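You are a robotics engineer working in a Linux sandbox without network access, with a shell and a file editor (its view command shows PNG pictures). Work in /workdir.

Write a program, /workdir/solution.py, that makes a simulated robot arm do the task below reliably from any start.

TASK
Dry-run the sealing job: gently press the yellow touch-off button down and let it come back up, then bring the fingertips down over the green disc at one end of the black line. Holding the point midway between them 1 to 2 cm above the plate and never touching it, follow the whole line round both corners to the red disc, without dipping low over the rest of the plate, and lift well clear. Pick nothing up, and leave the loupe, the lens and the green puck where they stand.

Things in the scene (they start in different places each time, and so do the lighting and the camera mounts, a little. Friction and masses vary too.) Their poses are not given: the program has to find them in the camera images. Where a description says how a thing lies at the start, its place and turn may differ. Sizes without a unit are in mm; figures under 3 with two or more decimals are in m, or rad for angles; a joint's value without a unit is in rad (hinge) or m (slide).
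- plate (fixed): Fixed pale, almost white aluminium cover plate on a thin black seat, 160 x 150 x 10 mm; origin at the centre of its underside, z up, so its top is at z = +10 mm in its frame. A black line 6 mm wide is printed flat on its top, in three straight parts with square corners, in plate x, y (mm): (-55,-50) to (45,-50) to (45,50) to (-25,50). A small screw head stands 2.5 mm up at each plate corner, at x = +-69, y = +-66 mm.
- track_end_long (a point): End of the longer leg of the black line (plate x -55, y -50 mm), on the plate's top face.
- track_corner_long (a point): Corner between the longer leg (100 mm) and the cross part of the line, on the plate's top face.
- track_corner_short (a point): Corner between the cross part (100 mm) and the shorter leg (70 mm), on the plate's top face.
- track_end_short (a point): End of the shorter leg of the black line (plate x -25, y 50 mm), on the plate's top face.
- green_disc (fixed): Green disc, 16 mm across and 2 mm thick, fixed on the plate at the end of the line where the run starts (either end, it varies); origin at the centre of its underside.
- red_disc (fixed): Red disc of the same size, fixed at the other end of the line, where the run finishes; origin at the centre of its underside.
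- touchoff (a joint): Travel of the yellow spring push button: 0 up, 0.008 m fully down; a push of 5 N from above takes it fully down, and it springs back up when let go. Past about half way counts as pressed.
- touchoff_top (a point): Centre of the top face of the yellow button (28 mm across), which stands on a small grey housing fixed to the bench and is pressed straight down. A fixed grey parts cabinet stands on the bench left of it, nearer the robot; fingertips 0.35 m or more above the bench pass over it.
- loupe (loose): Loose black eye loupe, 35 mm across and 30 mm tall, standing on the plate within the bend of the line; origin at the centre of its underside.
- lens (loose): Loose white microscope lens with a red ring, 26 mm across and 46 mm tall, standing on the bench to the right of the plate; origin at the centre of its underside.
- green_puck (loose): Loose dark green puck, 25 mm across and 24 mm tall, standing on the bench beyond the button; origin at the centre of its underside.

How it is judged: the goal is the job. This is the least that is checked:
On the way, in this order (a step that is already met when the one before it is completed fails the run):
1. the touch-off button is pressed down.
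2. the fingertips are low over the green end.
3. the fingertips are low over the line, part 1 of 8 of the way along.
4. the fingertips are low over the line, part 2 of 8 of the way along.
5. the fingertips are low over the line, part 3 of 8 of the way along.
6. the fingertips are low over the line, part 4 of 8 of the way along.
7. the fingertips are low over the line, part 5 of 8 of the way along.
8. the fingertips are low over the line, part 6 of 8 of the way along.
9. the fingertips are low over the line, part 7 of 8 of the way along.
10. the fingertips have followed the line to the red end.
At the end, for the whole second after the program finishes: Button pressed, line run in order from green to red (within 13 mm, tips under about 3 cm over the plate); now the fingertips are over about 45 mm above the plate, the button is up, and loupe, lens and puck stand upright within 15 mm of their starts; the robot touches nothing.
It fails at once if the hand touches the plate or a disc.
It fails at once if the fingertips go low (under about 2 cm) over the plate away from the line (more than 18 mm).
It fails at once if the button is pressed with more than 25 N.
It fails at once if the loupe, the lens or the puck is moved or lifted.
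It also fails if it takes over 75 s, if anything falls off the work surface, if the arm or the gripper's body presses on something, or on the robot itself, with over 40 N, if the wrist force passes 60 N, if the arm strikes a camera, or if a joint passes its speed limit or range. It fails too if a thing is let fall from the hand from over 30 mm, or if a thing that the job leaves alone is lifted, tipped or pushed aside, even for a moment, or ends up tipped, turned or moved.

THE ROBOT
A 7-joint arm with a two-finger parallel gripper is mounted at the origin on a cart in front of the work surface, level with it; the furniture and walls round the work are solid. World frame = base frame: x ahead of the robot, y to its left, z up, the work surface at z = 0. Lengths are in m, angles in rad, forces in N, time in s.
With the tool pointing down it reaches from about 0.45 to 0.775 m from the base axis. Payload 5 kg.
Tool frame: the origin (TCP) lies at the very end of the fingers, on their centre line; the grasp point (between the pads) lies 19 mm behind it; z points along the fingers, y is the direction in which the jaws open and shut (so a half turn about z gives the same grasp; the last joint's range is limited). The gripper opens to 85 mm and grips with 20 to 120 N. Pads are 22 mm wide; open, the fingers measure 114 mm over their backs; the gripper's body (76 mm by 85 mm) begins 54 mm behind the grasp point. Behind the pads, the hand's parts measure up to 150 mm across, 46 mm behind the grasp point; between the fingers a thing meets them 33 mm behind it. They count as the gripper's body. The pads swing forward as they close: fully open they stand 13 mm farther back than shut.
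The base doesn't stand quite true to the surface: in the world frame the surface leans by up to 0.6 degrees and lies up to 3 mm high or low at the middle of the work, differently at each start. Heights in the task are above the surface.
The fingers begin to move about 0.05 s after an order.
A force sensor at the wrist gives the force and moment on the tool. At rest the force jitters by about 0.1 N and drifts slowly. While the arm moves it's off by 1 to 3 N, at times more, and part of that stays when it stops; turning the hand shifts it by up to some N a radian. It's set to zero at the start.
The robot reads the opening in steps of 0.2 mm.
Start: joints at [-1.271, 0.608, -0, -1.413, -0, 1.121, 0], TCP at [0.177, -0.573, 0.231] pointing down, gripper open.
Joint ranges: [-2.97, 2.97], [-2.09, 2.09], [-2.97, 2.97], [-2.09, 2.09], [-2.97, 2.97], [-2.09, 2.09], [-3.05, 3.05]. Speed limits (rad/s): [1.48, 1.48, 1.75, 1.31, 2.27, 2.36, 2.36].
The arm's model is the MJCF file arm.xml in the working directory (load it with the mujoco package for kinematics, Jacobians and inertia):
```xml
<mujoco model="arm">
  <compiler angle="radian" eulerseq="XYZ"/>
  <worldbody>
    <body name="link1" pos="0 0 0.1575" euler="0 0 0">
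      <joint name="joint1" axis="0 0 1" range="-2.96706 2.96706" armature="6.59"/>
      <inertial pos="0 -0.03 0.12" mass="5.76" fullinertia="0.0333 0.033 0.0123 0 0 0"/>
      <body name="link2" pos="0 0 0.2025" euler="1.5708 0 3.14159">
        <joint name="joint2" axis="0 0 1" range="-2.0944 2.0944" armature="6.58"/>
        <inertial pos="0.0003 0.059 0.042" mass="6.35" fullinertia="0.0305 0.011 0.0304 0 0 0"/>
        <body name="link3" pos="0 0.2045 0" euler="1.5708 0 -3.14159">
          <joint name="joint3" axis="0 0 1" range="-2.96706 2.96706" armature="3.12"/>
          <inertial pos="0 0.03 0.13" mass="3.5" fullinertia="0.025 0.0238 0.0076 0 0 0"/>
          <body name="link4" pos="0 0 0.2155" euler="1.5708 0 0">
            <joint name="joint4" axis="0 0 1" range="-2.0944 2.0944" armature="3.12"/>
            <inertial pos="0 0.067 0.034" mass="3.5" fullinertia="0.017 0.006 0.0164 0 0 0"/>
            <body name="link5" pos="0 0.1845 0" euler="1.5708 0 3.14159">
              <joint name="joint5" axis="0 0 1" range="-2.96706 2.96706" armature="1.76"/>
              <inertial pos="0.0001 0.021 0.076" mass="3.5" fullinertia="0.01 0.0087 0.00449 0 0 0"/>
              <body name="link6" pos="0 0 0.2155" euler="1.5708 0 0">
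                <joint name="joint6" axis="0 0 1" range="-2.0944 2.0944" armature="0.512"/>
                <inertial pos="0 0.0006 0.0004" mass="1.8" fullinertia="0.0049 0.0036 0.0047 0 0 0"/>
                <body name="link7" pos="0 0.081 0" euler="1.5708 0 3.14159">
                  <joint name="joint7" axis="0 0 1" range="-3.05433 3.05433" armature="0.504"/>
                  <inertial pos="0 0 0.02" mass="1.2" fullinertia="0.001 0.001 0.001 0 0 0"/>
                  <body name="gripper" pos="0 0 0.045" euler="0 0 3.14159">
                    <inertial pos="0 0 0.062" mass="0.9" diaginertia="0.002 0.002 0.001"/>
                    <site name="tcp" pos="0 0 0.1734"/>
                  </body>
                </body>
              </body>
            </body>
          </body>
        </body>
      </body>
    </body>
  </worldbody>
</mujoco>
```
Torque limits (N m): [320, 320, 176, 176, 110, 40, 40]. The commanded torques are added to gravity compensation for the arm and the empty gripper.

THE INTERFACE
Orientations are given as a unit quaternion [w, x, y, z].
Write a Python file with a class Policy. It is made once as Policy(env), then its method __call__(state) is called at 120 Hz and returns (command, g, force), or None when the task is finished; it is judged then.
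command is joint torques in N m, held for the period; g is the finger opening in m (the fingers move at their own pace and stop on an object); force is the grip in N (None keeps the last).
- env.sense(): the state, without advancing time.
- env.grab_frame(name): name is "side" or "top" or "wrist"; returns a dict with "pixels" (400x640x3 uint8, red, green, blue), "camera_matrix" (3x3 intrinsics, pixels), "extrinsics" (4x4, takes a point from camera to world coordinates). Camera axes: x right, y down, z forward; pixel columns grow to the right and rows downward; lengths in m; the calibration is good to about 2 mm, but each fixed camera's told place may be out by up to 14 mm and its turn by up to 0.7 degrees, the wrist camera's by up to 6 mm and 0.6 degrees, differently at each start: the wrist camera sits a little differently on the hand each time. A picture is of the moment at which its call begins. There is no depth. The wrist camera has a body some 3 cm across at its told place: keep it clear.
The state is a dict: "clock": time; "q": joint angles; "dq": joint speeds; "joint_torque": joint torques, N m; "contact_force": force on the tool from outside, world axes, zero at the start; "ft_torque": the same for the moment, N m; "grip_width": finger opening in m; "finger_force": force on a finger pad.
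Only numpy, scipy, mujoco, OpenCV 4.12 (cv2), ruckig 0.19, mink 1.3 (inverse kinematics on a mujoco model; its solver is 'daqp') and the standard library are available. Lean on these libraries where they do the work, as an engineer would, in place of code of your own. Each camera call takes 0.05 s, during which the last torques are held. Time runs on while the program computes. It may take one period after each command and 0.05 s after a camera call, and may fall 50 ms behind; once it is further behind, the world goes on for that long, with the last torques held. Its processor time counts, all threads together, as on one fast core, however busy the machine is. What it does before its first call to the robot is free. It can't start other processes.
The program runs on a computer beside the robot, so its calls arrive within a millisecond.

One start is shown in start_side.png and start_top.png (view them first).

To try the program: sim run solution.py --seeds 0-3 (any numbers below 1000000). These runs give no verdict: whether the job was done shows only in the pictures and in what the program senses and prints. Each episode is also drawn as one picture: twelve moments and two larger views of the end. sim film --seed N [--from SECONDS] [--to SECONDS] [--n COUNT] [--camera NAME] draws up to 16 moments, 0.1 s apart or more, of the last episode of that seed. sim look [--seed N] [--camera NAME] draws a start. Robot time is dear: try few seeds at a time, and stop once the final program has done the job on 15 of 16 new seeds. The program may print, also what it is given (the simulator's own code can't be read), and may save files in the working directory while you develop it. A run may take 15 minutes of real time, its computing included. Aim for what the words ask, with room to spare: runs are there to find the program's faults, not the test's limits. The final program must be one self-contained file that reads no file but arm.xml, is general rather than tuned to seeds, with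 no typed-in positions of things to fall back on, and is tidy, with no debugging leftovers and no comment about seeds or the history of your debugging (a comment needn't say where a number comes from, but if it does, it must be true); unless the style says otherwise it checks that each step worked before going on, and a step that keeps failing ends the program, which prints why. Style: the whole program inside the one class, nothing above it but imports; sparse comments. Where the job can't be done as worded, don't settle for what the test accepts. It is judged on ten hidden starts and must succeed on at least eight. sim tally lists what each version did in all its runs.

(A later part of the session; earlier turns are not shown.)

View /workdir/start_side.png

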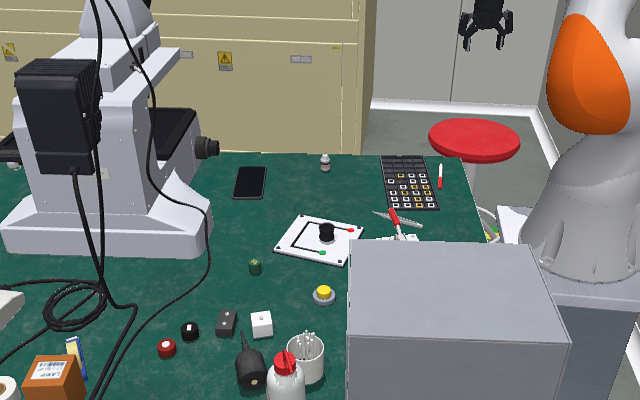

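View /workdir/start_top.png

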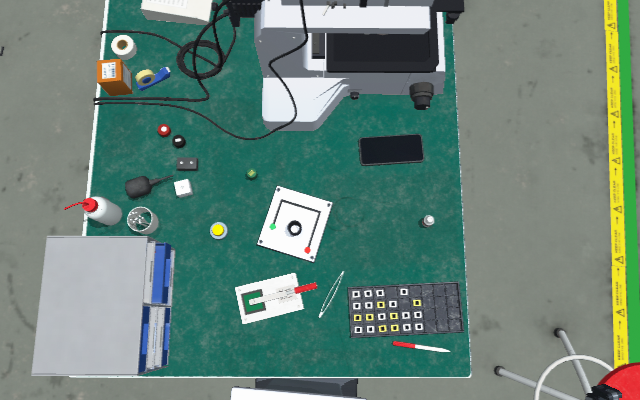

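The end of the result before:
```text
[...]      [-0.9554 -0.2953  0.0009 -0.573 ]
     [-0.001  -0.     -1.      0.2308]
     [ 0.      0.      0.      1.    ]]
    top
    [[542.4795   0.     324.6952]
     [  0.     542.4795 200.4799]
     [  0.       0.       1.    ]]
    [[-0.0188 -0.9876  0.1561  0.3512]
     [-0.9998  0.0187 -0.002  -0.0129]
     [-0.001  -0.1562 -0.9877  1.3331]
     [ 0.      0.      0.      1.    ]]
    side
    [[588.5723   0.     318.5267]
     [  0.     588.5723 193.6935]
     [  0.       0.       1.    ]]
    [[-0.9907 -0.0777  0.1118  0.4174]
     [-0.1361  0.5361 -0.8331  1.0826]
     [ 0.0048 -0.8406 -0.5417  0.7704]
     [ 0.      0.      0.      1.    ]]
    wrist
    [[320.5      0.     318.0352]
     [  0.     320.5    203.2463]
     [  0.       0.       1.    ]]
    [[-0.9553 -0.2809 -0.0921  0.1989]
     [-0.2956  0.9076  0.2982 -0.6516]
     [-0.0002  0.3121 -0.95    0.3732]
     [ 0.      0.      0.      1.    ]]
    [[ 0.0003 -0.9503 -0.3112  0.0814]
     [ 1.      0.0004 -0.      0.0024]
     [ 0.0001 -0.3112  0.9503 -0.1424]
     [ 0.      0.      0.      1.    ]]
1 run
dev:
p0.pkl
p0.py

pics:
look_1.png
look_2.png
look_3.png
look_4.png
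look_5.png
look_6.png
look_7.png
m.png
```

```bash
cd /workdir; cat > dev/a.py <<'E'
import pickle,numpy as np,cv2
np.set_printoptions(precision=3,suppress=True)
fr=pickle.load(open('dev/p0.pkl','rb'))
def bp(f,u,v,z=0):
    d=f['extrinsics'][:3,:3]@np.linalg.solve(f['camera_matrix'],[u,v,1]);o=f['extrinsics'][:3,3];return o+d*(z-o[2])/d[2]
for n,p in dict(plate=(309,178),btn=(240,246),micbase=(280,115),lens=(442,224),puck=(220,158),phone=(380,128)).items(): print(n,bp(fr['top'],*p))
print('cab',bp(fr['top'],150,242,.28),bp(fr['top'],175,245,.25))
cv2.imwrite('pics/m.png',np.vstack([cv2.resize(fr[n]['pixels'][...,::-1],None,fx=2,fy=2,interpolation=cv2.INTER_CUBIC) for n in ['top','side']]))
E
python dev/a.py
```

View /workdir/pics/m.png

```text
plate [0.62  0.023 0.   ]
btn [0.453 0.194 0.   ]
micbase [0.785 0.094 0.   ]
lens [ 0.498 -0.304  0.   ]
puck [0.675 0.246 0.   ]
phone [ 0.746 -0.16   0.   ]
cab [0.442 0.326 0.28 ] [0.438 0.285 0.25 ]
```

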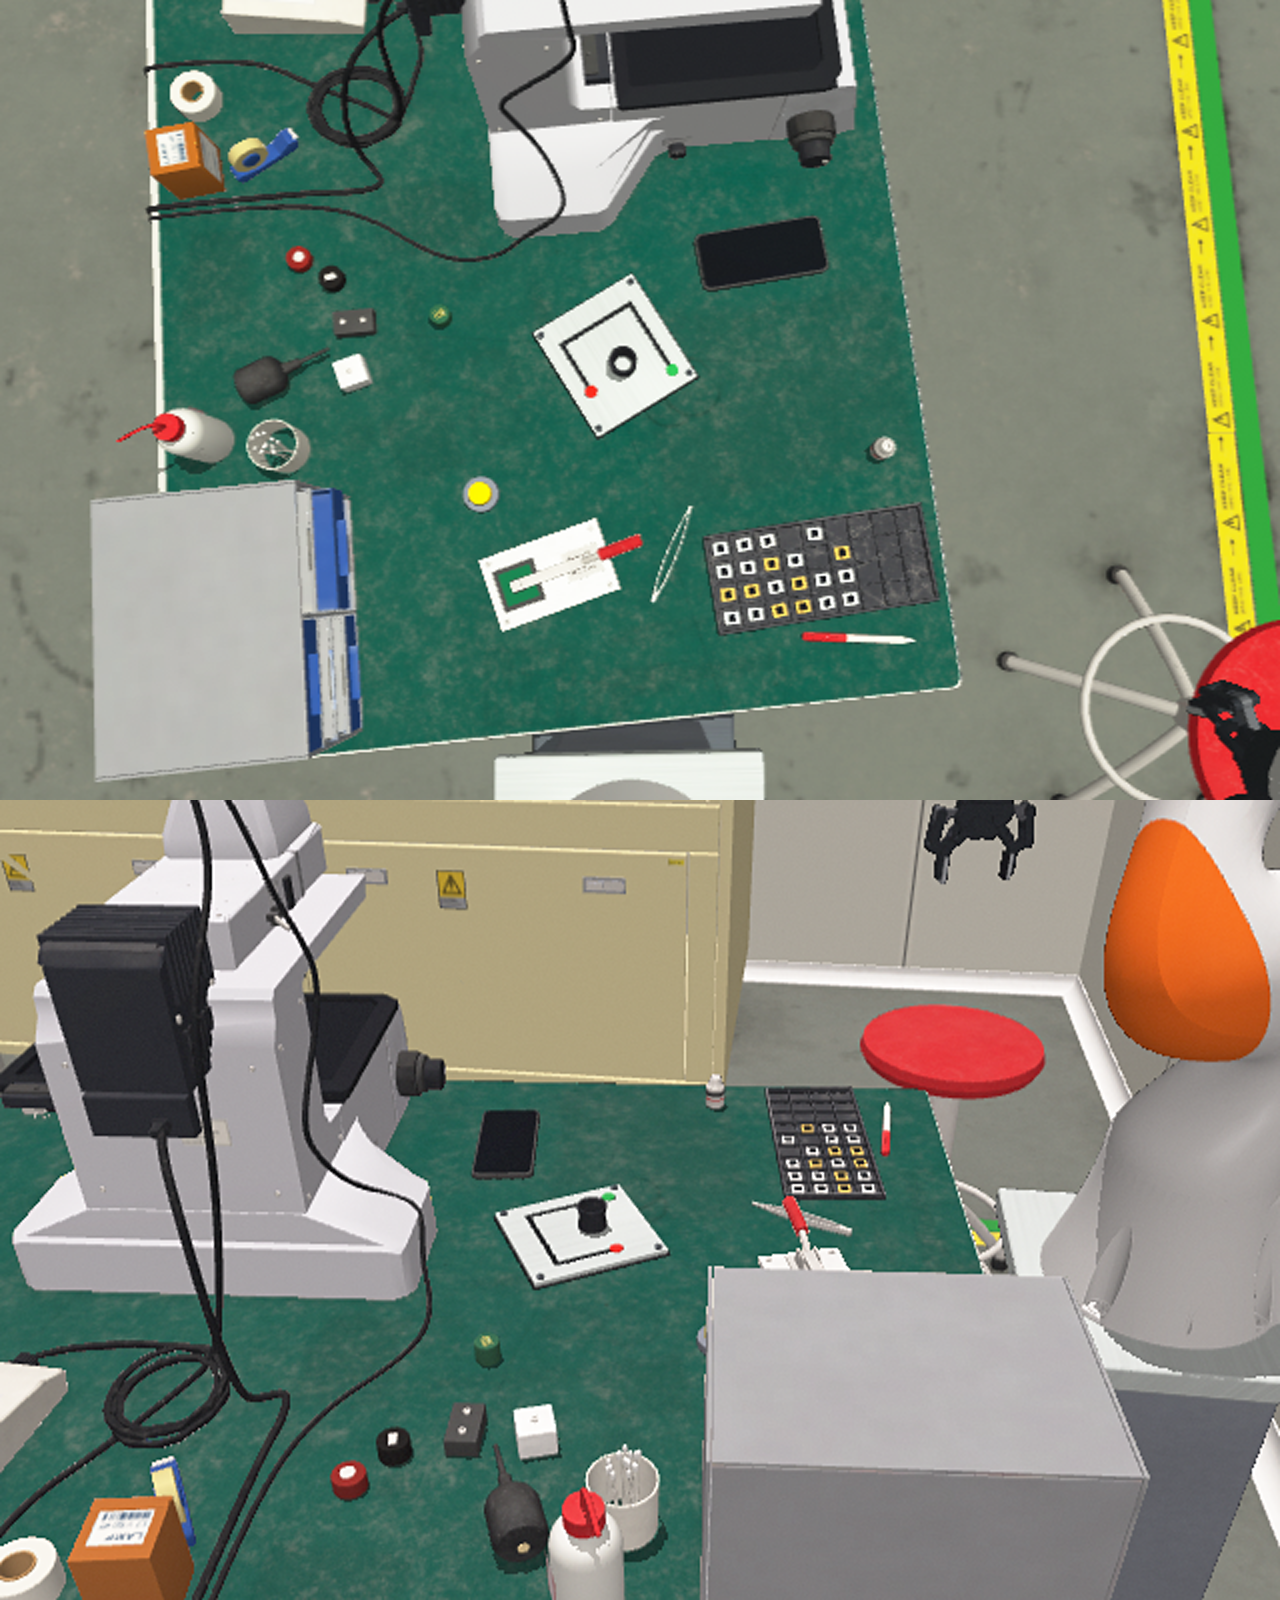

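```bash
cd /workdir; cat > dev/p1.py <<'E'
import cv2, mink, mujoco, pickle
import numpy as np
import ruckig
from scipy.spatial.transform import Rotation
class Policy:
    DT=1/120
    def __init__(self, env):
        cv2.setNumThreads(1)
        self.env=env
        self.model=mujoco.MjModel.from_xml_path('arm.xml'); self.data=mujoco.MjData(self.model)
        self.ik=mink.Configuration(self.model)
        self.reach=mink.FrameTask('tcp','site',position_cost=1.0,orientation_cost=0.5)
        self.posture=mink.PostureTask(self.model,cost=[0,0,0.05,0,0,0,0]); self.posture.set_target(np.zeros(7))
        self.state=env.sense()
        self.q_ref=self.state['q'].copy(); self.dq_ref=np.zeros(7); self.ddq_ref=np.zeros(7); self.trim=np.zeros(7)
        self.ik.update(self.q_ref); self.goal=self.tool_pose(self.q_ref)
        self.job=self.run(); self.log=[]; self.frames=[]
    def tool_pose(self,q):
        self.data.qpos[:]=q; mujoco.mj_kinematics(self.model,self.data)
        return self.pose(self.data.site_xmat[0].reshape(3,3),self.data.site_xpos[0])
    @staticmethod
    def pose(R,p):
        T=np.eye(4);T[:3,:3]=R;T[:3,3]=p;return T
    def __call__(self,state):
        self.state=state
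        try: next(self.job)
        except StopIteration:
            pickle.dump((self.log,self.frames),open('dev/p1.pkl','wb')); return None
        q,dq=state['q'],state['dq']
        self.data.qpos[:]=q; self.data.qvel[:]=0; mujoco.mj_forward(self.model,self.data)
        g=self.data.qfrc_bias.copy(); self.data.qvel[:]=self.dq_ref; mujoco.mj_forward(self.model,self.data)
        M=np.zeros((7,7)); mujoco.mj_fullM(self.model,M,self.data.qM) if hasattr(self.data,'qM') else mujoco.mj_fullM(self.model,self.data,M)
        e=self.q_ref-q; w=28.
        self.trim=np.clip(self.trim+M@(w*w*5*e)*self.DT,-15,15)
        tau=M@(self.ddq_ref+w*w*e+1.7*w*(self.dq_ref-dq))+self.trim+self.data.qfrc_bias-g
        self.log.append(np.r_[state['clock'],q,self.q_ref,dq,tau,state['contact_force'],self.tool_pose(q)[:3,3],self.goal[:3,3],state['grip_width'],self.trim])
        return tau,0.0,20.0
    def track(self,T):
        self.goal=T
        self.reach.set_target(mink.SE3.from_matrix(T))
        for _ in range(2):
            self.ik.integrate_inplace(mink.solve_ik(self.ik,[self.reach,self.posture],self.DT,'daqp',damping=1e-6),self.DT)
        dq=(self.ik.q-self.q_ref)/self.DT
        self.ddq_ref=(dq-self.dq_ref)/self.DT; self.dq_ref=dq; self.q_ref=self.ik.q.copy()
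    def hold(self,s):
        for _ in range(round(s/self.DT)):
            self.track(self.goal); yield
    def move(self,T,speed=0.25):
        A=self.goal.copy(); d=T[:3,3]-A[:3,3]; r=Rotation.from_matrix(T[:3,:3]@A[:3,:3].T).as_rotvec()
        L=max(np.linalg.norm(d),0.25*np.linalg.norm(r),1e-5)
        inp=ruckig.InputParameter(1); inp.current_position=[0];inp.target_position=[L];inp.max_velocity=[speed];inp.max_acceleration=[0.6];inp.max_jerk=[3.0]
        tr=ruckig.Trajectory(1); ruckig.Ruckig(1).calculate(inp,tr)
        for t in np.arange(self.DT,tr.duration+self.DT,self.DT):
            s=tr.at_time(min(t,tr.duration))[0][0]/L
            self.track(self.pose(Rotation.from_rotvec(s*r).as_matrix()@A[:3,:3],A[:3,3]+s*d)); yield
    def hand(self,yaw,rx=0,ry=0):
        return (Rotation.from_rotvec(np.radians([rx,ry,0]))*Rotation.from_euler('xz',[180,yaw],degrees=True)).as_matrix()
    def view(self,p,R,dist):
        ray=np.array([-0.14,0,0.99])
        yield from self.move(self.pose(R,p-R@(self.mount[:3,3]+dist*ray)))
        yield from self.hold(0.4)
        f=self.env.grab_frame('wrist'); f['tool']=self.tool_pose(self.state['q']); self.frames.append(f)
        yield from self.hold(0.1)
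    def run(self):
        self.frames.append(self.env.grab_frame('top'))
        self.mount=np.linalg.inv(self.goal)@self.env.grab_frame('wrist')['extrinsics']
        p=np.array([0.62,0.023,0.01]); b=np.array([0.449,0.19,0.03])
        for y,rx,ry,d in [(-90,0,0,.33),(-90,22,0,.30),(-20,0,-20,.30),(-90,-20,0,.30),(-140,0,-15,.30)]:
            yield from self.view(p,self.hand(y,rx,ry),d)
        for y,rx,ry,d in [(-90,0,0,.3),(-90,-8,0,.21)]:
            yield from self.view(b,self.hand(y,rx,ry),d)
        f=self.frames[-1]; im=f['pixels'].astype(int)
        m=((im[...,0]>150)&(im[...,1]>140)&(im[...,2]<90)).astype(np.uint8)
        n,l,st,c=cv2.connectedComponentsWithStats(m); k=1+np.argmax(st[1:,4])
        r=np.linalg.solve(f['camera_matrix'],[*c[k],1]); depth=0.028*f['camera_matrix'][0,0]/(2*np.sqrt(st[k,4]/np.pi))
        b=f['extrinsics'][:3,3]+f['extrinsics'][:3,:3]@r*depth; print(b)
        R=self.hand(-90)
        yield from self.move(self.pose(R,b+[0,0,0.025])); yield from self.hold(0.4)
        f0=self.state['contact_force'][2]; T=self.goal.copy()
        while self.state['contact_force'][2]-f0<8 and T[2,3]>0.012:
            T=T.copy();T[2,3]-=0.008*self.DT; self.track(T); yield
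        yield from self.hold(0.3)
        yield from self.move(self.pose(R,T[:3,3]+[0,0,0.015]),0.01)
        yield from self.move(self.pose(R,T[:3,3]+[0,0,0.08]))
E
python -c "import mujoco;print(mujoco.__version__, mujoco.mj_fullM.__doc__); import matplotlib"; sim run dev/p1.py --seeds 1
```

```text
3.10.0 mj_fullM(m: mujoco._structs.MjModel, d: mujoco._structs.MjData, dst: typing.Annotated[numpy.typing.NDArray[numpy.float64], "[m, n]", "flags.writeable", "flags.c_contiguous"]) -> None

Convert sparse inertia matrix into full (i.e. dense) matrix.

seed 1: stopped at 0.10 s: the program stopped with an error, or used up its computing time (0.1 s)
  peaks (forces smoothed over 0.04 s; joint_speed as a share of its limit): {'wrist_N': 0.02, 'joint_speed': 0.0}
  printed:
    Traceback (most recent call last):
      File "/workdir/dev/p1.py", line 32, in __call__
        M=np.zeros((7,7)); mujoco.mj_fullM(self.model,M,self.data.qM) if hasattr(self.data,'qM') else mujoco.mj_fullM(self.model,self.data,M)
                           ~~~~~~~~~~~~~~~^^^^^^^^^^^^^^^^^^^^^^^^^^^
    TypeError: mj_fullM(): incompatible function arguments. The following argument types are supported:
        1. (m: mujoco._structs.MjModel, d: mujoco._structs.MjData, dst: typing.Annotated[numpy.typing.NDArray[numpy.float64], "[m, n]", "flags.writeable", "flags.c_contiguous"]) -> None
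    
    Invoked with: <mujoco._structs.MjModel object at 0x7fbddef4da70>, array([[0., 0., 0., 0., 0., 0., 0.],
           [0., 0., 0., 0., 0., 0., 0.],
           [0., 0., 0., 0., 0., 0., 0.],
           [0., 0., 0., 0., 0., 0., 0.],
           [0., 0., 0., 0., 0., 0., 0.],
           [0., 0., 0., 0., 0., 0., 0.],
           [0., 0., 0., 0., 0., 0., 0.]]), array([ 9.33004567e+00,  1.01813079e+01,  1.26123256e-02,  4.17077300e+00,
            4.96196846e-02,  1.56227852e+00,  4.17554189e+00, -4.21198081e-03,
           -1.13308497e+00,  1.16800782e-02,  1.80920869e+00, -1.88563873e-02,
            1.29230150e-01,  2.36392432e-02,  1.52187271e-01,  5.63751448e-01,
           -3.43664311e-07, -1.02485394e-01,  1.96674966e-06,  1.95926055e-03,
            2.61309287e-06,  5.06000000e-01, -7.34641021e-09,  8.70286774e-04,
           -3.34211428e-08, -1.64229080e-03,  5.10654920e-08, -1.99999906e-03])
1 run
Traceback (most recent call last):
  File "<string>", line 1, in <module>
    import mujoco;print(mujoco.__version__, mujoco.mj_fullM.__doc__); import matplotlib
                                                                      ^^^^^^^^^^^^^^^^^
ModuleNotFoundError: No module named 'matplotlib'
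```

```bash
cd /workdir; sed -i 's/mujoco.mj_fullM(self.model,M,self.data.qM) if.*/mujoco.mj_fullM(self.model,self.data,M)/' dev/p1.py
cat > dev/mock.py <<'E'
import mujoco,numpy as np,pickle,sys,time
sys.path.insert(0,'dev'); from p1 import Policy
np.set_printoptions(precision=3,suppress=True)
m=mujoco.MjModel.from_xml_path('arm.xml');m.opt.timestep=1/600;m.opt.gravity[:]=0;d=mujoco.MjData(m);d.qpos[:]=[-1.271,.608,0,-1.413,0,1.121,0]
fr=pickle.load(open('dev/p0.pkl','rb'))
class E:
    def sense(s): return dict(clock=d.time,q=d.qpos.copy(),dq=d.qvel.copy(),contact_force=np.zeros(3),grip_width=0)
    def grab_frame(s,n): return dict(fr[n])
e=E();p=Policy(e);t=time.time()
try:
  while (c:=p(e.sense())):
    d.qfrc_applied[:]=c[0];mujoco.mj_step(m,d,5)
except Exception as x: print(repr(x))
L=np.array(p.log);print(d.time,(time.time()-t)/len(L),L[:,1:8].min(0),L[:,1:8].max(0),abs(L[:,15:22]).max(0),abs(L[:,22:29]).max(0),abs(L[:,32:35]-L[:,35:38]).max(0)*1000,L[:,32:35].min(0),L[:,32:35].max(0),sep='\n')
E
python dev/mock.py
```

```text
[ 2.189  3.342 -3.399]
14.590000000001467
0.0005493820433515352
[-15.791 -39.393 -57.038 -14.314  -7.015 -90.231  -5.396]
[ 12.82    8.899  15.536 347.295 101.974  11.763   6.501]
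[  7398.125   4463.499  17291.2   213660.947  63700.396  28425.366
   4166.786]
[ 6578432.18   7617319.281  4015567.321 40123497.922  4821033.22
   744142.365   108359.125]
[2548.171 3185.392 3810.045]
[-1.086 -0.976 -0.742]
[1.099 0.953 1.479]
WARNING: Nan, Inf or huge value in QACC at DOF 0. The simulation is unstable. Time = 25.4267.
```

```bash
cd /workdir; sed -i 's/^  while (c:=p(e.sense())):/  while len(p.frames)<8 and (c:=p(e.sense())):/' dev/mock.py; python dev/mock.py; rm -f MUJOCO_LOG.TXT
```

```text
16.275000000001437
0.0005194631772839712
[-1.271  0.373 -0.    -2.018 -0.451  0.325  0.   ]
[ 0.574  0.86   0.    -1.264  0.423  1.16   2.559]
[0.532 0.429 0.    0.748 0.852 0.752 1.785]
[16.96  13.265  2.555  6.818  6.279  0.866  3.301]
[0.074 0.087 0.114]
[ 0.177 -0.573  0.088]
[0.622 0.251 0.231]
```

```bash
cd /workdir; python - <<'E'
s=open('dev/p1.py').read()
a=s.index("        for y,rx,ry,d in [(-90,0,0,.3),"); b=s.index("        R=self.hand(-90)\n")
s=s[:a]+'''        A=np.zeros((3,3));B=np.zeros(3)
        for y in (0,-90):
            yield from self.move(self.pose(self.hand(y),b+[0,0,.11])); yield from self.hold(.4)
            f=self.env.grab_frame('wrist'); f['tool']=self.tool_pose(self.state['q']); self.frames.append(f); im=f['pixels'].astype(int)
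            m=((im[...,0]>130)&(im[...,1]>120)&(im[...,2]<80)).astype(np.uint8); m[:,:220]=0; m[:,420:]=0
            n,l,st,c=cv2.connectedComponentsWithStats(m); k=1+np.argmax(st[1:,4])
            r=f['extrinsics'][:3,:3]@np.linalg.solve(f['camera_matrix'],[*c[k],1]); r/=np.linalg.norm(r); P=np.eye(3)-np.outer(r,r); A+=P;B+=P@f['extrinsics'][:3,3]
            yield from self.hold(.1)
        b=np.linalg.solve(A,B); print(b)
        if not 0.01<b[2]<0.07: return
'''+s[b:]
open('dev/p1.py','w').write(s)
E
sim run dev/p1.py --seeds 1
python - <<'E'
import pickle,cv2,numpy as np
L,F=pickle.load(open('/workdir/dev/p1.pkl','rb'))
im=[f['pixels'][...,::-1] for f in F]
cv2.imwrite('/workdir/pics/m.png',np.vstack([np.hstack(im[i:i+2]) for i in range(0,8,2)]))
E
```

View /workdir/pics/m.png

```text
seed 1: ran (27.79 s)
  peaks (forces smoothed over 0.04 s; joint_speed as a share of its limit): {'wrist_N': 7.49, 'joint_speed': 0.75}
  printed:
    [0.4640511  0.18149705 0.01398234]
seed 1 drawn, picture: /workdir/pics/film_3_1.png
1 run
```

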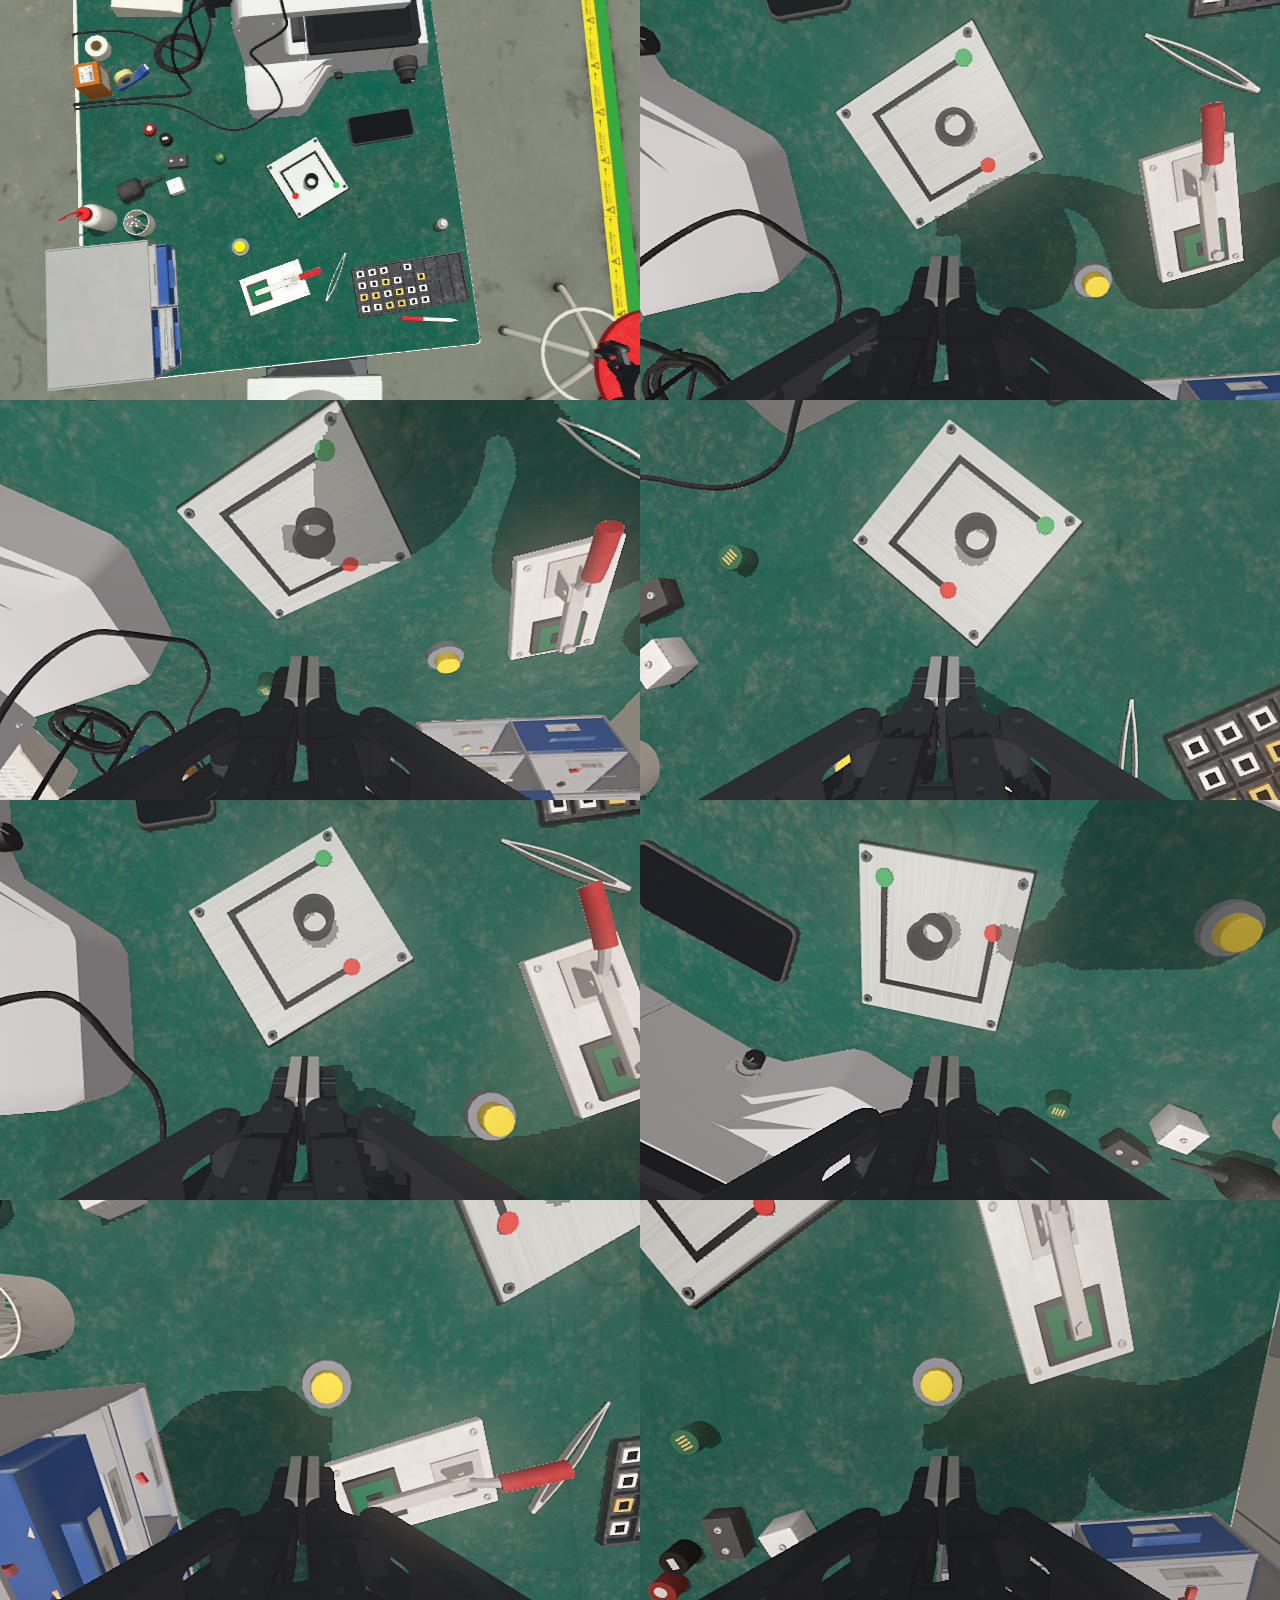

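```bash
cd /workdir; python - <<'E'
import pickle,cv2,numpy as np
np.set_printoptions(precision=2,suppress=True,linewidth=150)
L,F=pickle.load(open('/workdir/dev/p1.pkl','rb'));L=np.array(L)
print('dt>',L[:-1,0][np.diff(L[:,0])>0.01],np.diff(L[:,0]).max())
e=(L[:,32:35]-L[:,35:38])*1000
for i in range(0,len(L),40):
    if L[i,0]<20: print(round(L[i,0],2),e[i],L[i,29:32],L[i,39:46],round(L[i,38],4))
for i in range(0,len(L),10):
    if L[i,0]>=20: print(round(L[i,0],2),round(L[i,34]*1000,2),e[i],L[i,29:32])
for f in F[1:]: print((np.linalg.inv(f['tool'])@f['extrinsics'])[:3,3]*1000)
cv2.imwrite('pics/m.png',np.hstack([cv2.resize(F[2]['pixels'][0:230,170:420,::-1],None,fx=3.5,fy=3.5,interpolation=cv2.INTER_NEAREST),cv2.resize(F[7]['pixels'][150:220,262:332,::-1],None,fx=11.5,fy=11.5,interpolation=cv2.INTER_NEAREST)]))
E
```

View /workdir/pics/m.png

View /workdir/pics/film_3_1.png

```text
dt> [ 0.    4.22  5.79  8.33 10.75 12.93 16.55 19.29] 0.1083
0.0 [-0. -0.  0.] [0. 0. 0.] [ 0. -0. -0. -0.  0. -0. -0.] 0.0853
0.43 [-0.04 -0.04  0.01] [-0.91 -1.15  0.25] [ 1.37 -0.94  0.25 -0.78  0.01 -0.04  0.1 ] 0.0466
0.77 [0.02 0.07 0.  ] [ 0.16  0.99 -0.81] [ 1.35 -0.59  0.03 -0.51 -0.02 -0.06  0.15] 0.0
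1.1 [-0.01  0.02  0.  ] [-2.04  0.02 -0.12] [ 1.22 -0.1  -0.12 -0.21 -0.   -0.04  0.16] 0.0
1.43 [ 0.    0.01 -0.01] [ 2.89  1.76 -1.98] [ 1.38  0.08 -0.06 -0.03 -0.01 -0.03  0.16] 0.0
1.77 [0.   0.02 0.  ] [-1.8   0.72  0.47] [ 1.23  0.34 -0.13  0.1  -0.03 -0.02  0.17] 0.0
2.1 [-0.02  0.01 -0.01] [-0.62  0.11 -0.4 ] [ 1.17  0.41 -0.15  0.23 -0.04 -0.    0.16] 0.0
2.43 [0.01 0.01 0.01] [-1.47 -2.2   0.06] [ 1.03  0.56 -0.12  0.43 -0.03  0.01  0.15] 0.0
2.77 [-0.   -0.01 -0.01] [-1.74 -0.18  1.19] [ 0.82  0.74 -0.17  0.55 -0.01  0.03  0.13] 0.0
3.1 [ 0.   -0.01 -0.01] [-0.79 -0.74 -0.63] [ 0.71  0.84 -0.15  0.65 -0.01  0.05  0.12] 0.0
3.43 [ 0.07  0.08 -0.  ] [0.61 0.31 0.9 ] [-0.43  0.03 -0.3   0.23 -0.04  0.05  0.04] 0.0
3.77 [-0.03 -0.08 -0.  ] [-0.73  0.02 -0.57] [-0.6  -0.71 -0.17 -0.32  0.01  0.   -0.02] 0.0
4.1 [ 0.   -0.01 -0.01] [-1.07 -0.15 -0.31] [ 0.02 -0.02  0.   -0.05  0.01  0.   -0.  ] 0.0
4.48 [-0.01  0.04  0.02] [-1.03  0.8   0.24] [-0.64  0.03 -0.09 -0.13  0.14 -0.   -0.04] 0.0
4.82 [ 0.02 -0.09  0.02] [-1.2  -0.22 -0.49] [-2.67  0.84 -0.26 -0.1   0.9   0.02 -0.35] 0.0
5.15 [-0.01 -0.   -0.04] [-0.55 -2.92 -1.39] [ 1.21 -0.22  0.5   0.21 -0.14  0.05 -0.01] 0.0
5.48 [-0.01  0.04  0.02] [-0.97 -0.71 -1.36] [ 0.37 -0.16  0.11 -0.01 -0.09 -0.    0.02] 0.0
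5.87 [-0.07 -0.11 -0.12] [-0.97 -1.57 -1.76] [ 0.2  -0.08  0.04  0.04 -0.02 -0.   -0.01] 0.0
6.2 [ 0.04 -0.    0.02] [-0.74 -0.46 -1.05] [ 0.68 -0.65  0.11 -0.41 -0.18 -0.06 -0.12] 0.0
6.53 [-0.03  0.03  0.02] [ 0.37 -0.23 -0.6 ] [ 0.77 -0.95  0.03 -0.81 -0.29 -0.17 -0.19] 0.0
6.87 [-0.01  0.    0.  ] [ 1.8   1.43 -0.18] [ 0.48 -0.52 -0.04 -0.65 -0.22 -0.18 -0.14] 0.0
7.2 [-0.02  0.02  0.01] [-0.35  2.26 -0.25] [ 0.33 -0.38 -0.09 -0.62 -0.3  -0.21 -0.11] 0.0
7.53 [-0.04 -0.01 -0.02] [-0.46  2.23  0.46] [-0.05  0.11 -0.11 -0.13 -0.26 -0.13  0.  ] 0.0
7.87 [ 0.05 -0.01  0.02] [-0.01  3.    1.11] [-0.28  0.36 -0.07  0.39  0.21  0.04  0.01] 0.0
8.2 [ 0.02 -0.    0.01] [0.64 2.95 1.05] [ 0.04  0.    0.02 -0.02  0.03 -0.   -0.  ] 0.0
8.58 [-0.04 -0.06 -0.02] [0.31 2.72 1.1 ] [ 0.08  0.18 -0.01  0.03 -0.16  0.02  0.08] 0.0
8.92 [ 0.03 -0.    0.02] [-2.03  2.55  0.5 ] [ 1.47  0.91  0.11  0.82 -0.84  0.16  0.64] 0.0
9.25 [-0.01  0.05 -0.01] [1.02 2.37 1.69] [ 0.33  0.95 -0.07  0.87  0.25  0.23  0.25] 0.0
9.58 [-0.02 -0.01 -0.02] [-0.54  2.89  2.88] [-0.04  1.06 -0.11  0.93  0.21  0.22  0.19] 0.0
9.92 [ 0.03  0.03 -0.  ] [-0.34  1.72  0.75] [-0.25  0.24 -0.09  0.61  0.07  0.16  0.12] 0.0
10.25 [-0.03 -0.03  0.01] [-0.35  0.59  1.08] [-0.06 -0.88 -0.02 -0.58 -0.06 -0.03 -0.05] 0.0
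10.58 [-0.01 -0.01  0.01] [-0.55  0.63  1.07] [-0.03 -0.14 -0.01  0.   -0.02 -0.01 -0.  ] 0.0
10.97 [ 0.01 -0.01 -0.  ] [-0.69  0.93  0.92] [-0.17 -0.2  -0.07 -0.04 -0.01 -0.02  0.01] 0.0
11.3 [-0.01 -0.01  0.  ] [-1.73  2.15  1.02] [-1.21 -1.29 -0.14 -0.68  0.27 -0.14  0.15] 0.0
11.63 [-0.01 -0.03  0.02] [-3.57 -0.57  0.5 ] [-0.67 -0.59  0.07 -0.63  0.22 -0.17  0.13] 0.0
11.97 [-0.   -0.01  0.01] [-2.24 -2.18  0.25] [-0.34 -0.41  0.12 -0.52  0.24 -0.18  0.11] 0.0
12.3 [0.02 0.02 0.  ] [-4.02 -0.4   0.2 ] [ 0.44  0.55  0.16  0.28 -0.06 -0.02 -0.01] 0.0
12.63 [0.01 0.01 0.01] [-4.35 -0.03  0.14] [ 0.06  0.2   0.06  0.06 -0.01  0.   -0.  ] 0.0
13.02 [ 0.01 -0.16  0.  ] [-4.39 -0.55 -0.2 ] [ 0.29  0.07  0.04  0.03  0.04 -0.   -0.  ] 0.0
13.35 [ 0.02 -0.01  0.01] [-3.14 -0.7  -0.85] [ 0.23 -0.23  0.08 -0.2   0.14 -0.01 -0.2 ] 0.0
13.68 [-0.01  0.01 -0.  ] [-2.11 -1.96 -0.94] [ 0.25 -0.11  0.02 -0.19  0.16  0.01 -0.34] 0.0
14.02 [-0.02  0.02 -0.02] [-2.07 -2.   -1.14] [ 0.26  0.08  0.02 -0.06  0.04  0.02 -0.27] 0.0
14.35 [ 0.01 -0.    0.  ] [-1.15 -0.7   0.72] [ 0.33 -0.06  0.01 -0.02 -0.    0.02 -0.24] 0.0
14.68 [-0.    0.02 -0.  ] [ 0.54 -0.21 -0.01] [ 0.42 -0.09 -0.03 -0.02 -0.05  0.03 -0.22] 0.0
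15.02 [0.   0.01 0.  ] [ 0.51 -0.27  0.35] [ 0.37 -0.07 -0.07  0.02 -0.07  0.02 -0.2 ] 0.0
15.35 [0.   0.   0.01] [2.45 1.16 0.28] [ 0.46  0.02 -0.08 -0.05 -0.08  0.02 -0.19] 0.0
15.68 [-0.03  0.03 -0.01] [ 0.77  4.25 -1.66] [ 0.41 -0.08 -0.04 -0.07 -0.07  0.01 -0.13] 0.0
16.02 [ 0.  0. -0.] [0.92 4.02 0.13] [-0.47 -0.07 -0.13  0.01  0.03  0.    0.04] 0.0
16.35 [-0.    0.01 -0.  ] [1.03 3.79 0.19] [ 0.   -0.01 -0.01  0.03 -0.02 -0.    0.  ] 0.0
16.73 [0.02 0.   0.02] [1.12 3.88 0.37] [-0.2  -0.61 -0.03  0.05 -0.03 -0.01  0.  ] 0.0
17.07 [ 0.   -0.01 -0.  ] [ 0.5   3.8  -0.51] [-0.05 -0.11  0.01  0.01 -0.   -0.    0.26] 0.0
17.4 [-0.   -0.01 -0.01] [ 1.42  1.57 -0.97] [-0.11 -0.   -0.06  0.04 -0.01  0.    0.28] 0.0
17.73 [-0.01 -0.01 -0.02] [ 1.79  2.81 -0.01] [ 0.02  0.02  0.02 -0.02 -0.    0.    0.26] 0.0
18.07 [-0.01  0.01 -0.01] [1.54 1.42 0.72] [ 0.03 -0.02 -0.03  0.04  0.   -0.    0.27] 0.0
18.4 [-0.   -0.02  0.  ] [ 0.82 -0.74  0.07] [ 0.04  0.01  0.   -0.03  0.01  0.    0.22] 0.0
18.73 [-0.01  0.   -0.  ] [-0.75 -1.06  0.32] [ 0.05 -0.06  0.01 -0.03  0.    0.   -0.05] 0.0
19.07 [-0.   -0.   -0.01] [-0.56 -0.74 -0.11] [ 0.01 -0.19 -0.04  0.02 -0.01 -0.   -0.01] 0.0
19.45 [-0.   -0.02  0.01] [-0.52 -0.82  0.02] [ 0.07  0.23  0.07 -0.05 -0.02  0.   -0.  ] 0.0
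19.78 [-0.08  0.02  0.03] [ 0.56 -2.39  2.  ] [-0.23  1.92 -0.01 -0.15  0.   -0.13 -0.02] 0.0
20.03 75.21 [-0.02 -0.02 -0.1 ] [-1.95 -0.2  -0.48]
20.12 60.92 [ 0.03 -0.01 -0.11] [-1.8   0.17 -0.97]
20.2 49.84 [ 0.05  0.01 -0.12] [-0.78  0.96 -0.23]
20.28 42.89 [ 0.04  0.02 -0.06] [-1.    0.06 -1.19]
20.37 39.79 [0.04 0.03 0.02] [-0.8  -0.62 -0.61]
20.45 39.07 [0.02 0.01 0.07] [-0.48 -0.15 -0.53]
20.53 39.04 [-0.01 -0.01  0.06] [-0.77 -0.42 -0.11]
20.62 39.02 [ 0.01 -0.    0.04] [-0.85 -0.55 -0.05]
20.7 38.99 [ 0.01 -0.    0.01] [-0.42 -0.35  0.03]
20.78 38.98 [-0.02  0.01  0.  ] [-0.85 -0.58 -0.08]
20.87 39.0 [0.01 0.01 0.01] [-0.61 -0.42  0.25]
20.95 38.52 [-0.01  0.01  0.  ] [-0.57 -0.63  0.02]
21.03 37.84 [-0.    0.01 -0.01] [-0.63 -0.37  0.07]
21.12 37.17 [-0.01  0.01 -0.01] [-0.76 -0.27 -0.09]
21.2 36.51 [-0.01  0.   -0.  ] [-0.57 -0.25 -0.16]
21.28 35.84 [ 0.01 -0.03 -0.01] [-0.41 -0.38 -0.25]
21.37 35.19 [0.01 0.01 0.01] [-0.58 -0.53  0.19]
21.45 34.52 [ 0. -0. -0.] [-0.68 -0.6   0.29]
21.53 33.84 [-0.  0. -0.] [-1.2  -0.32  0.48]
21.62 33.18 [-0.   -0.01 -0.  ] [-1.02 -0.42  0.21]
21.7 32.52 [0.02 0.01 0.01] [-0.79 -0.5   0.51]
21.78 31.84 [-0.    0.03 -0.01] [-0.58 -0.44  0.12]
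21.87 31.19 [0.01 0.   0.01] [-0.94 -0.62  0.56]
21.95 30.52 [ 0.01 -0.01  0.  ] [-0.67 -0.37 -0.03]
22.03 29.84 [ 0.01 -0.04 -0.  ] [-0.83 -0.34 -0.28]
22.12 29.17 [-0.02  0.   -0.02] [-0.65 -0.11 -0.3 ]
22.2 28.51 [ 0.    0.01 -0.  ] [-0.74 -0.44  0.34]
22.28 27.85 [-0.   -0.01  0.  ] [-0.62 -0.64  0.35]
22.37 27.18 [-0.03  0.01 -0.01] [-0.99 -0.27  0.21]
22.45 26.52 [ 0.   -0.01  0.01] [-0.65 -0.44  0.12]
22.53 25.86 [0.01 0.01 0.01] [-0.88 -0.43  0.27]
22.62 25.19 [0.01 0.01 0.01] [-0.69 -0.41  0.48]
22.7 24.54 [0.01 0.01 0.03] [-1.17 -0.63  1.75]
22.78 23.9 [-0.   -0.    0.05] [-1.05 -0.08  2.15]
22.87 23.21 [-0.01  0.01  0.03] [-0.84 -0.48  2.18]
22.95 22.55 [0.   0.01 0.04] [-0.89  0.08  3.12]
23.03 21.89 [-0.01  0.01  0.04] [-1.39 -0.05  2.57]
23.12 21.2 [-0.01  0.01  0.02] [-1.46 -0.02  2.81]
23.2 20.53 [-0.02  0.01  0.02] [-1.08 -0.04  3.47]
23.28 19.87 [-0.02  0.01  0.02] [-1.65 -0.14  3.98]
23.37 19.21 [-0.02  0.    0.03] [-1.73 -0.32  3.92]
23.45 18.54 [-0.04  0.01  0.02] [-1.67 -0.    4.53]
23.53 17.87 [-0.03  0.    0.02] [-1.65 -0.2   4.24]
23.62 17.21 [-0.03 -0.01  0.02] [-1.94  0.2   4.87]
23.7 16.72 [-0.02  0.02  0.01] [-3.37 -0.43  7.82]
23.78 16.77 [-0.03  0.01  0.05] [-1.96 -0.18  6.25]
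23.87 16.76 [-0.02  0.    0.04] [-2.22  0.1   6.79]
23.95 16.75 [-0.03  0.01  0.03] [-1.91 -0.01  7.39]
24.03 16.8 [-0.02  0.01 -0.01] [-1.73  0.14  4.8 ]
24.12 17.51 [-0.03  0.   -0.05] [-2.02 -0.16  4.4 ]
24.2 18.33 [-0.02 -0.   -0.06] [-2.08 -0.17  4.86]
24.28 19.18 [-0.01 -0.   -0.04] [-1.72 -0.06  4.07]
24.37 20.01 [-0.    0.   -0.04] [-1.84 -0.02  3.27]
24.45 20.85 [-0.    0.01 -0.03] [-1.85 -0.3   3.26]
24.53 21.7 [ 0.01 -0.   -0.02] [-1.6   0.21  2.39]
24.62 22.53 [ 0.02  0.   -0.03] [-1.6   0.13  2.  ]
24.7 23.36 [ 0.03 -0.01 -0.03] [-1.48  0.45  1.85]
24.78 24.2 [ 0.03  0.   -0.02] [-1.32  0.34  1.1 ]
24.87 25.02 [ 0.05 -0.01 -0.03] [-0.82 -0.29  0.19]
24.95 25.84 [ 0.11 -0.04 -0.04] [-0.58 -0.27 -0.31]
25.03 26.69 [ 0.07 -0.02 -0.04] [-0.48 -0.34 -0.12]
25.12 27.53 [ 0.05 -0.02 -0.02] [-0.36 -0.46  0.28]
25.2 28.39 [ 0.03 -0.01 -0.  ] [-0.49 -0.24  0.08]
25.28 29.22 [ 0.02 -0.02  0.  ] [-0.34 -0.3   0.28]
25.37 30.04 [-0.01  0.02 -0.01] [-0.78 -0.11  0.12]
25.45 30.89 [0.02 0.   0.01] [-0.84 -0.66  0.01]
25.53 31.66 [0.01 0.   0.04] [-0.48 -0.43  0.08]
25.62 31.7 [-0.01  0.   -0.02] [-0.61 -0.12 -0.25]
25.7 32.26 [-0.02 -0.01 -0.09] [-0.18 -0.7  -1.05]
25.78 35.1 [-0.02 -0.01 -0.14] [-1.2  -0.23 -1.79]
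25.87 41.8 [ 0.01 -0.01 -0.09] [-0.13  0.19 -1.  ]
25.95 52.01 [0.01 0.02 0.02] [-0.28  0.09  0.56]
26.03 63.95 [0.01 0.01 0.08] [-0.37 -0.86  0.38]
26.12 75.92 [0.02 0.   0.11] [-0.69 -0.85 -0.31]
26.2 86.19 [ 0.02 -0.    0.13] [-0.   -0.13  0.59]
26.28 93.06 [-0.   -0.    0.13] [-0.36 -0.83  0.81]
26.37 96.0 [-0.04 -0.    0.01] [-0.94 -0.14  0.45]
26.45 96.64 [-0.   -0.02 -0.06] [-0.97 -0.58  0.02]
[  81.4     2.42 -142.44]
[  81.39    2.42 -142.44]
[  81.4     2.42 -142.44]
[  81.39    2.42 -142.44]
[  81.4     2.42 -142.44]
[  81.4     2.43 -142.44]
[  81.4     2.42 -142.44]
```

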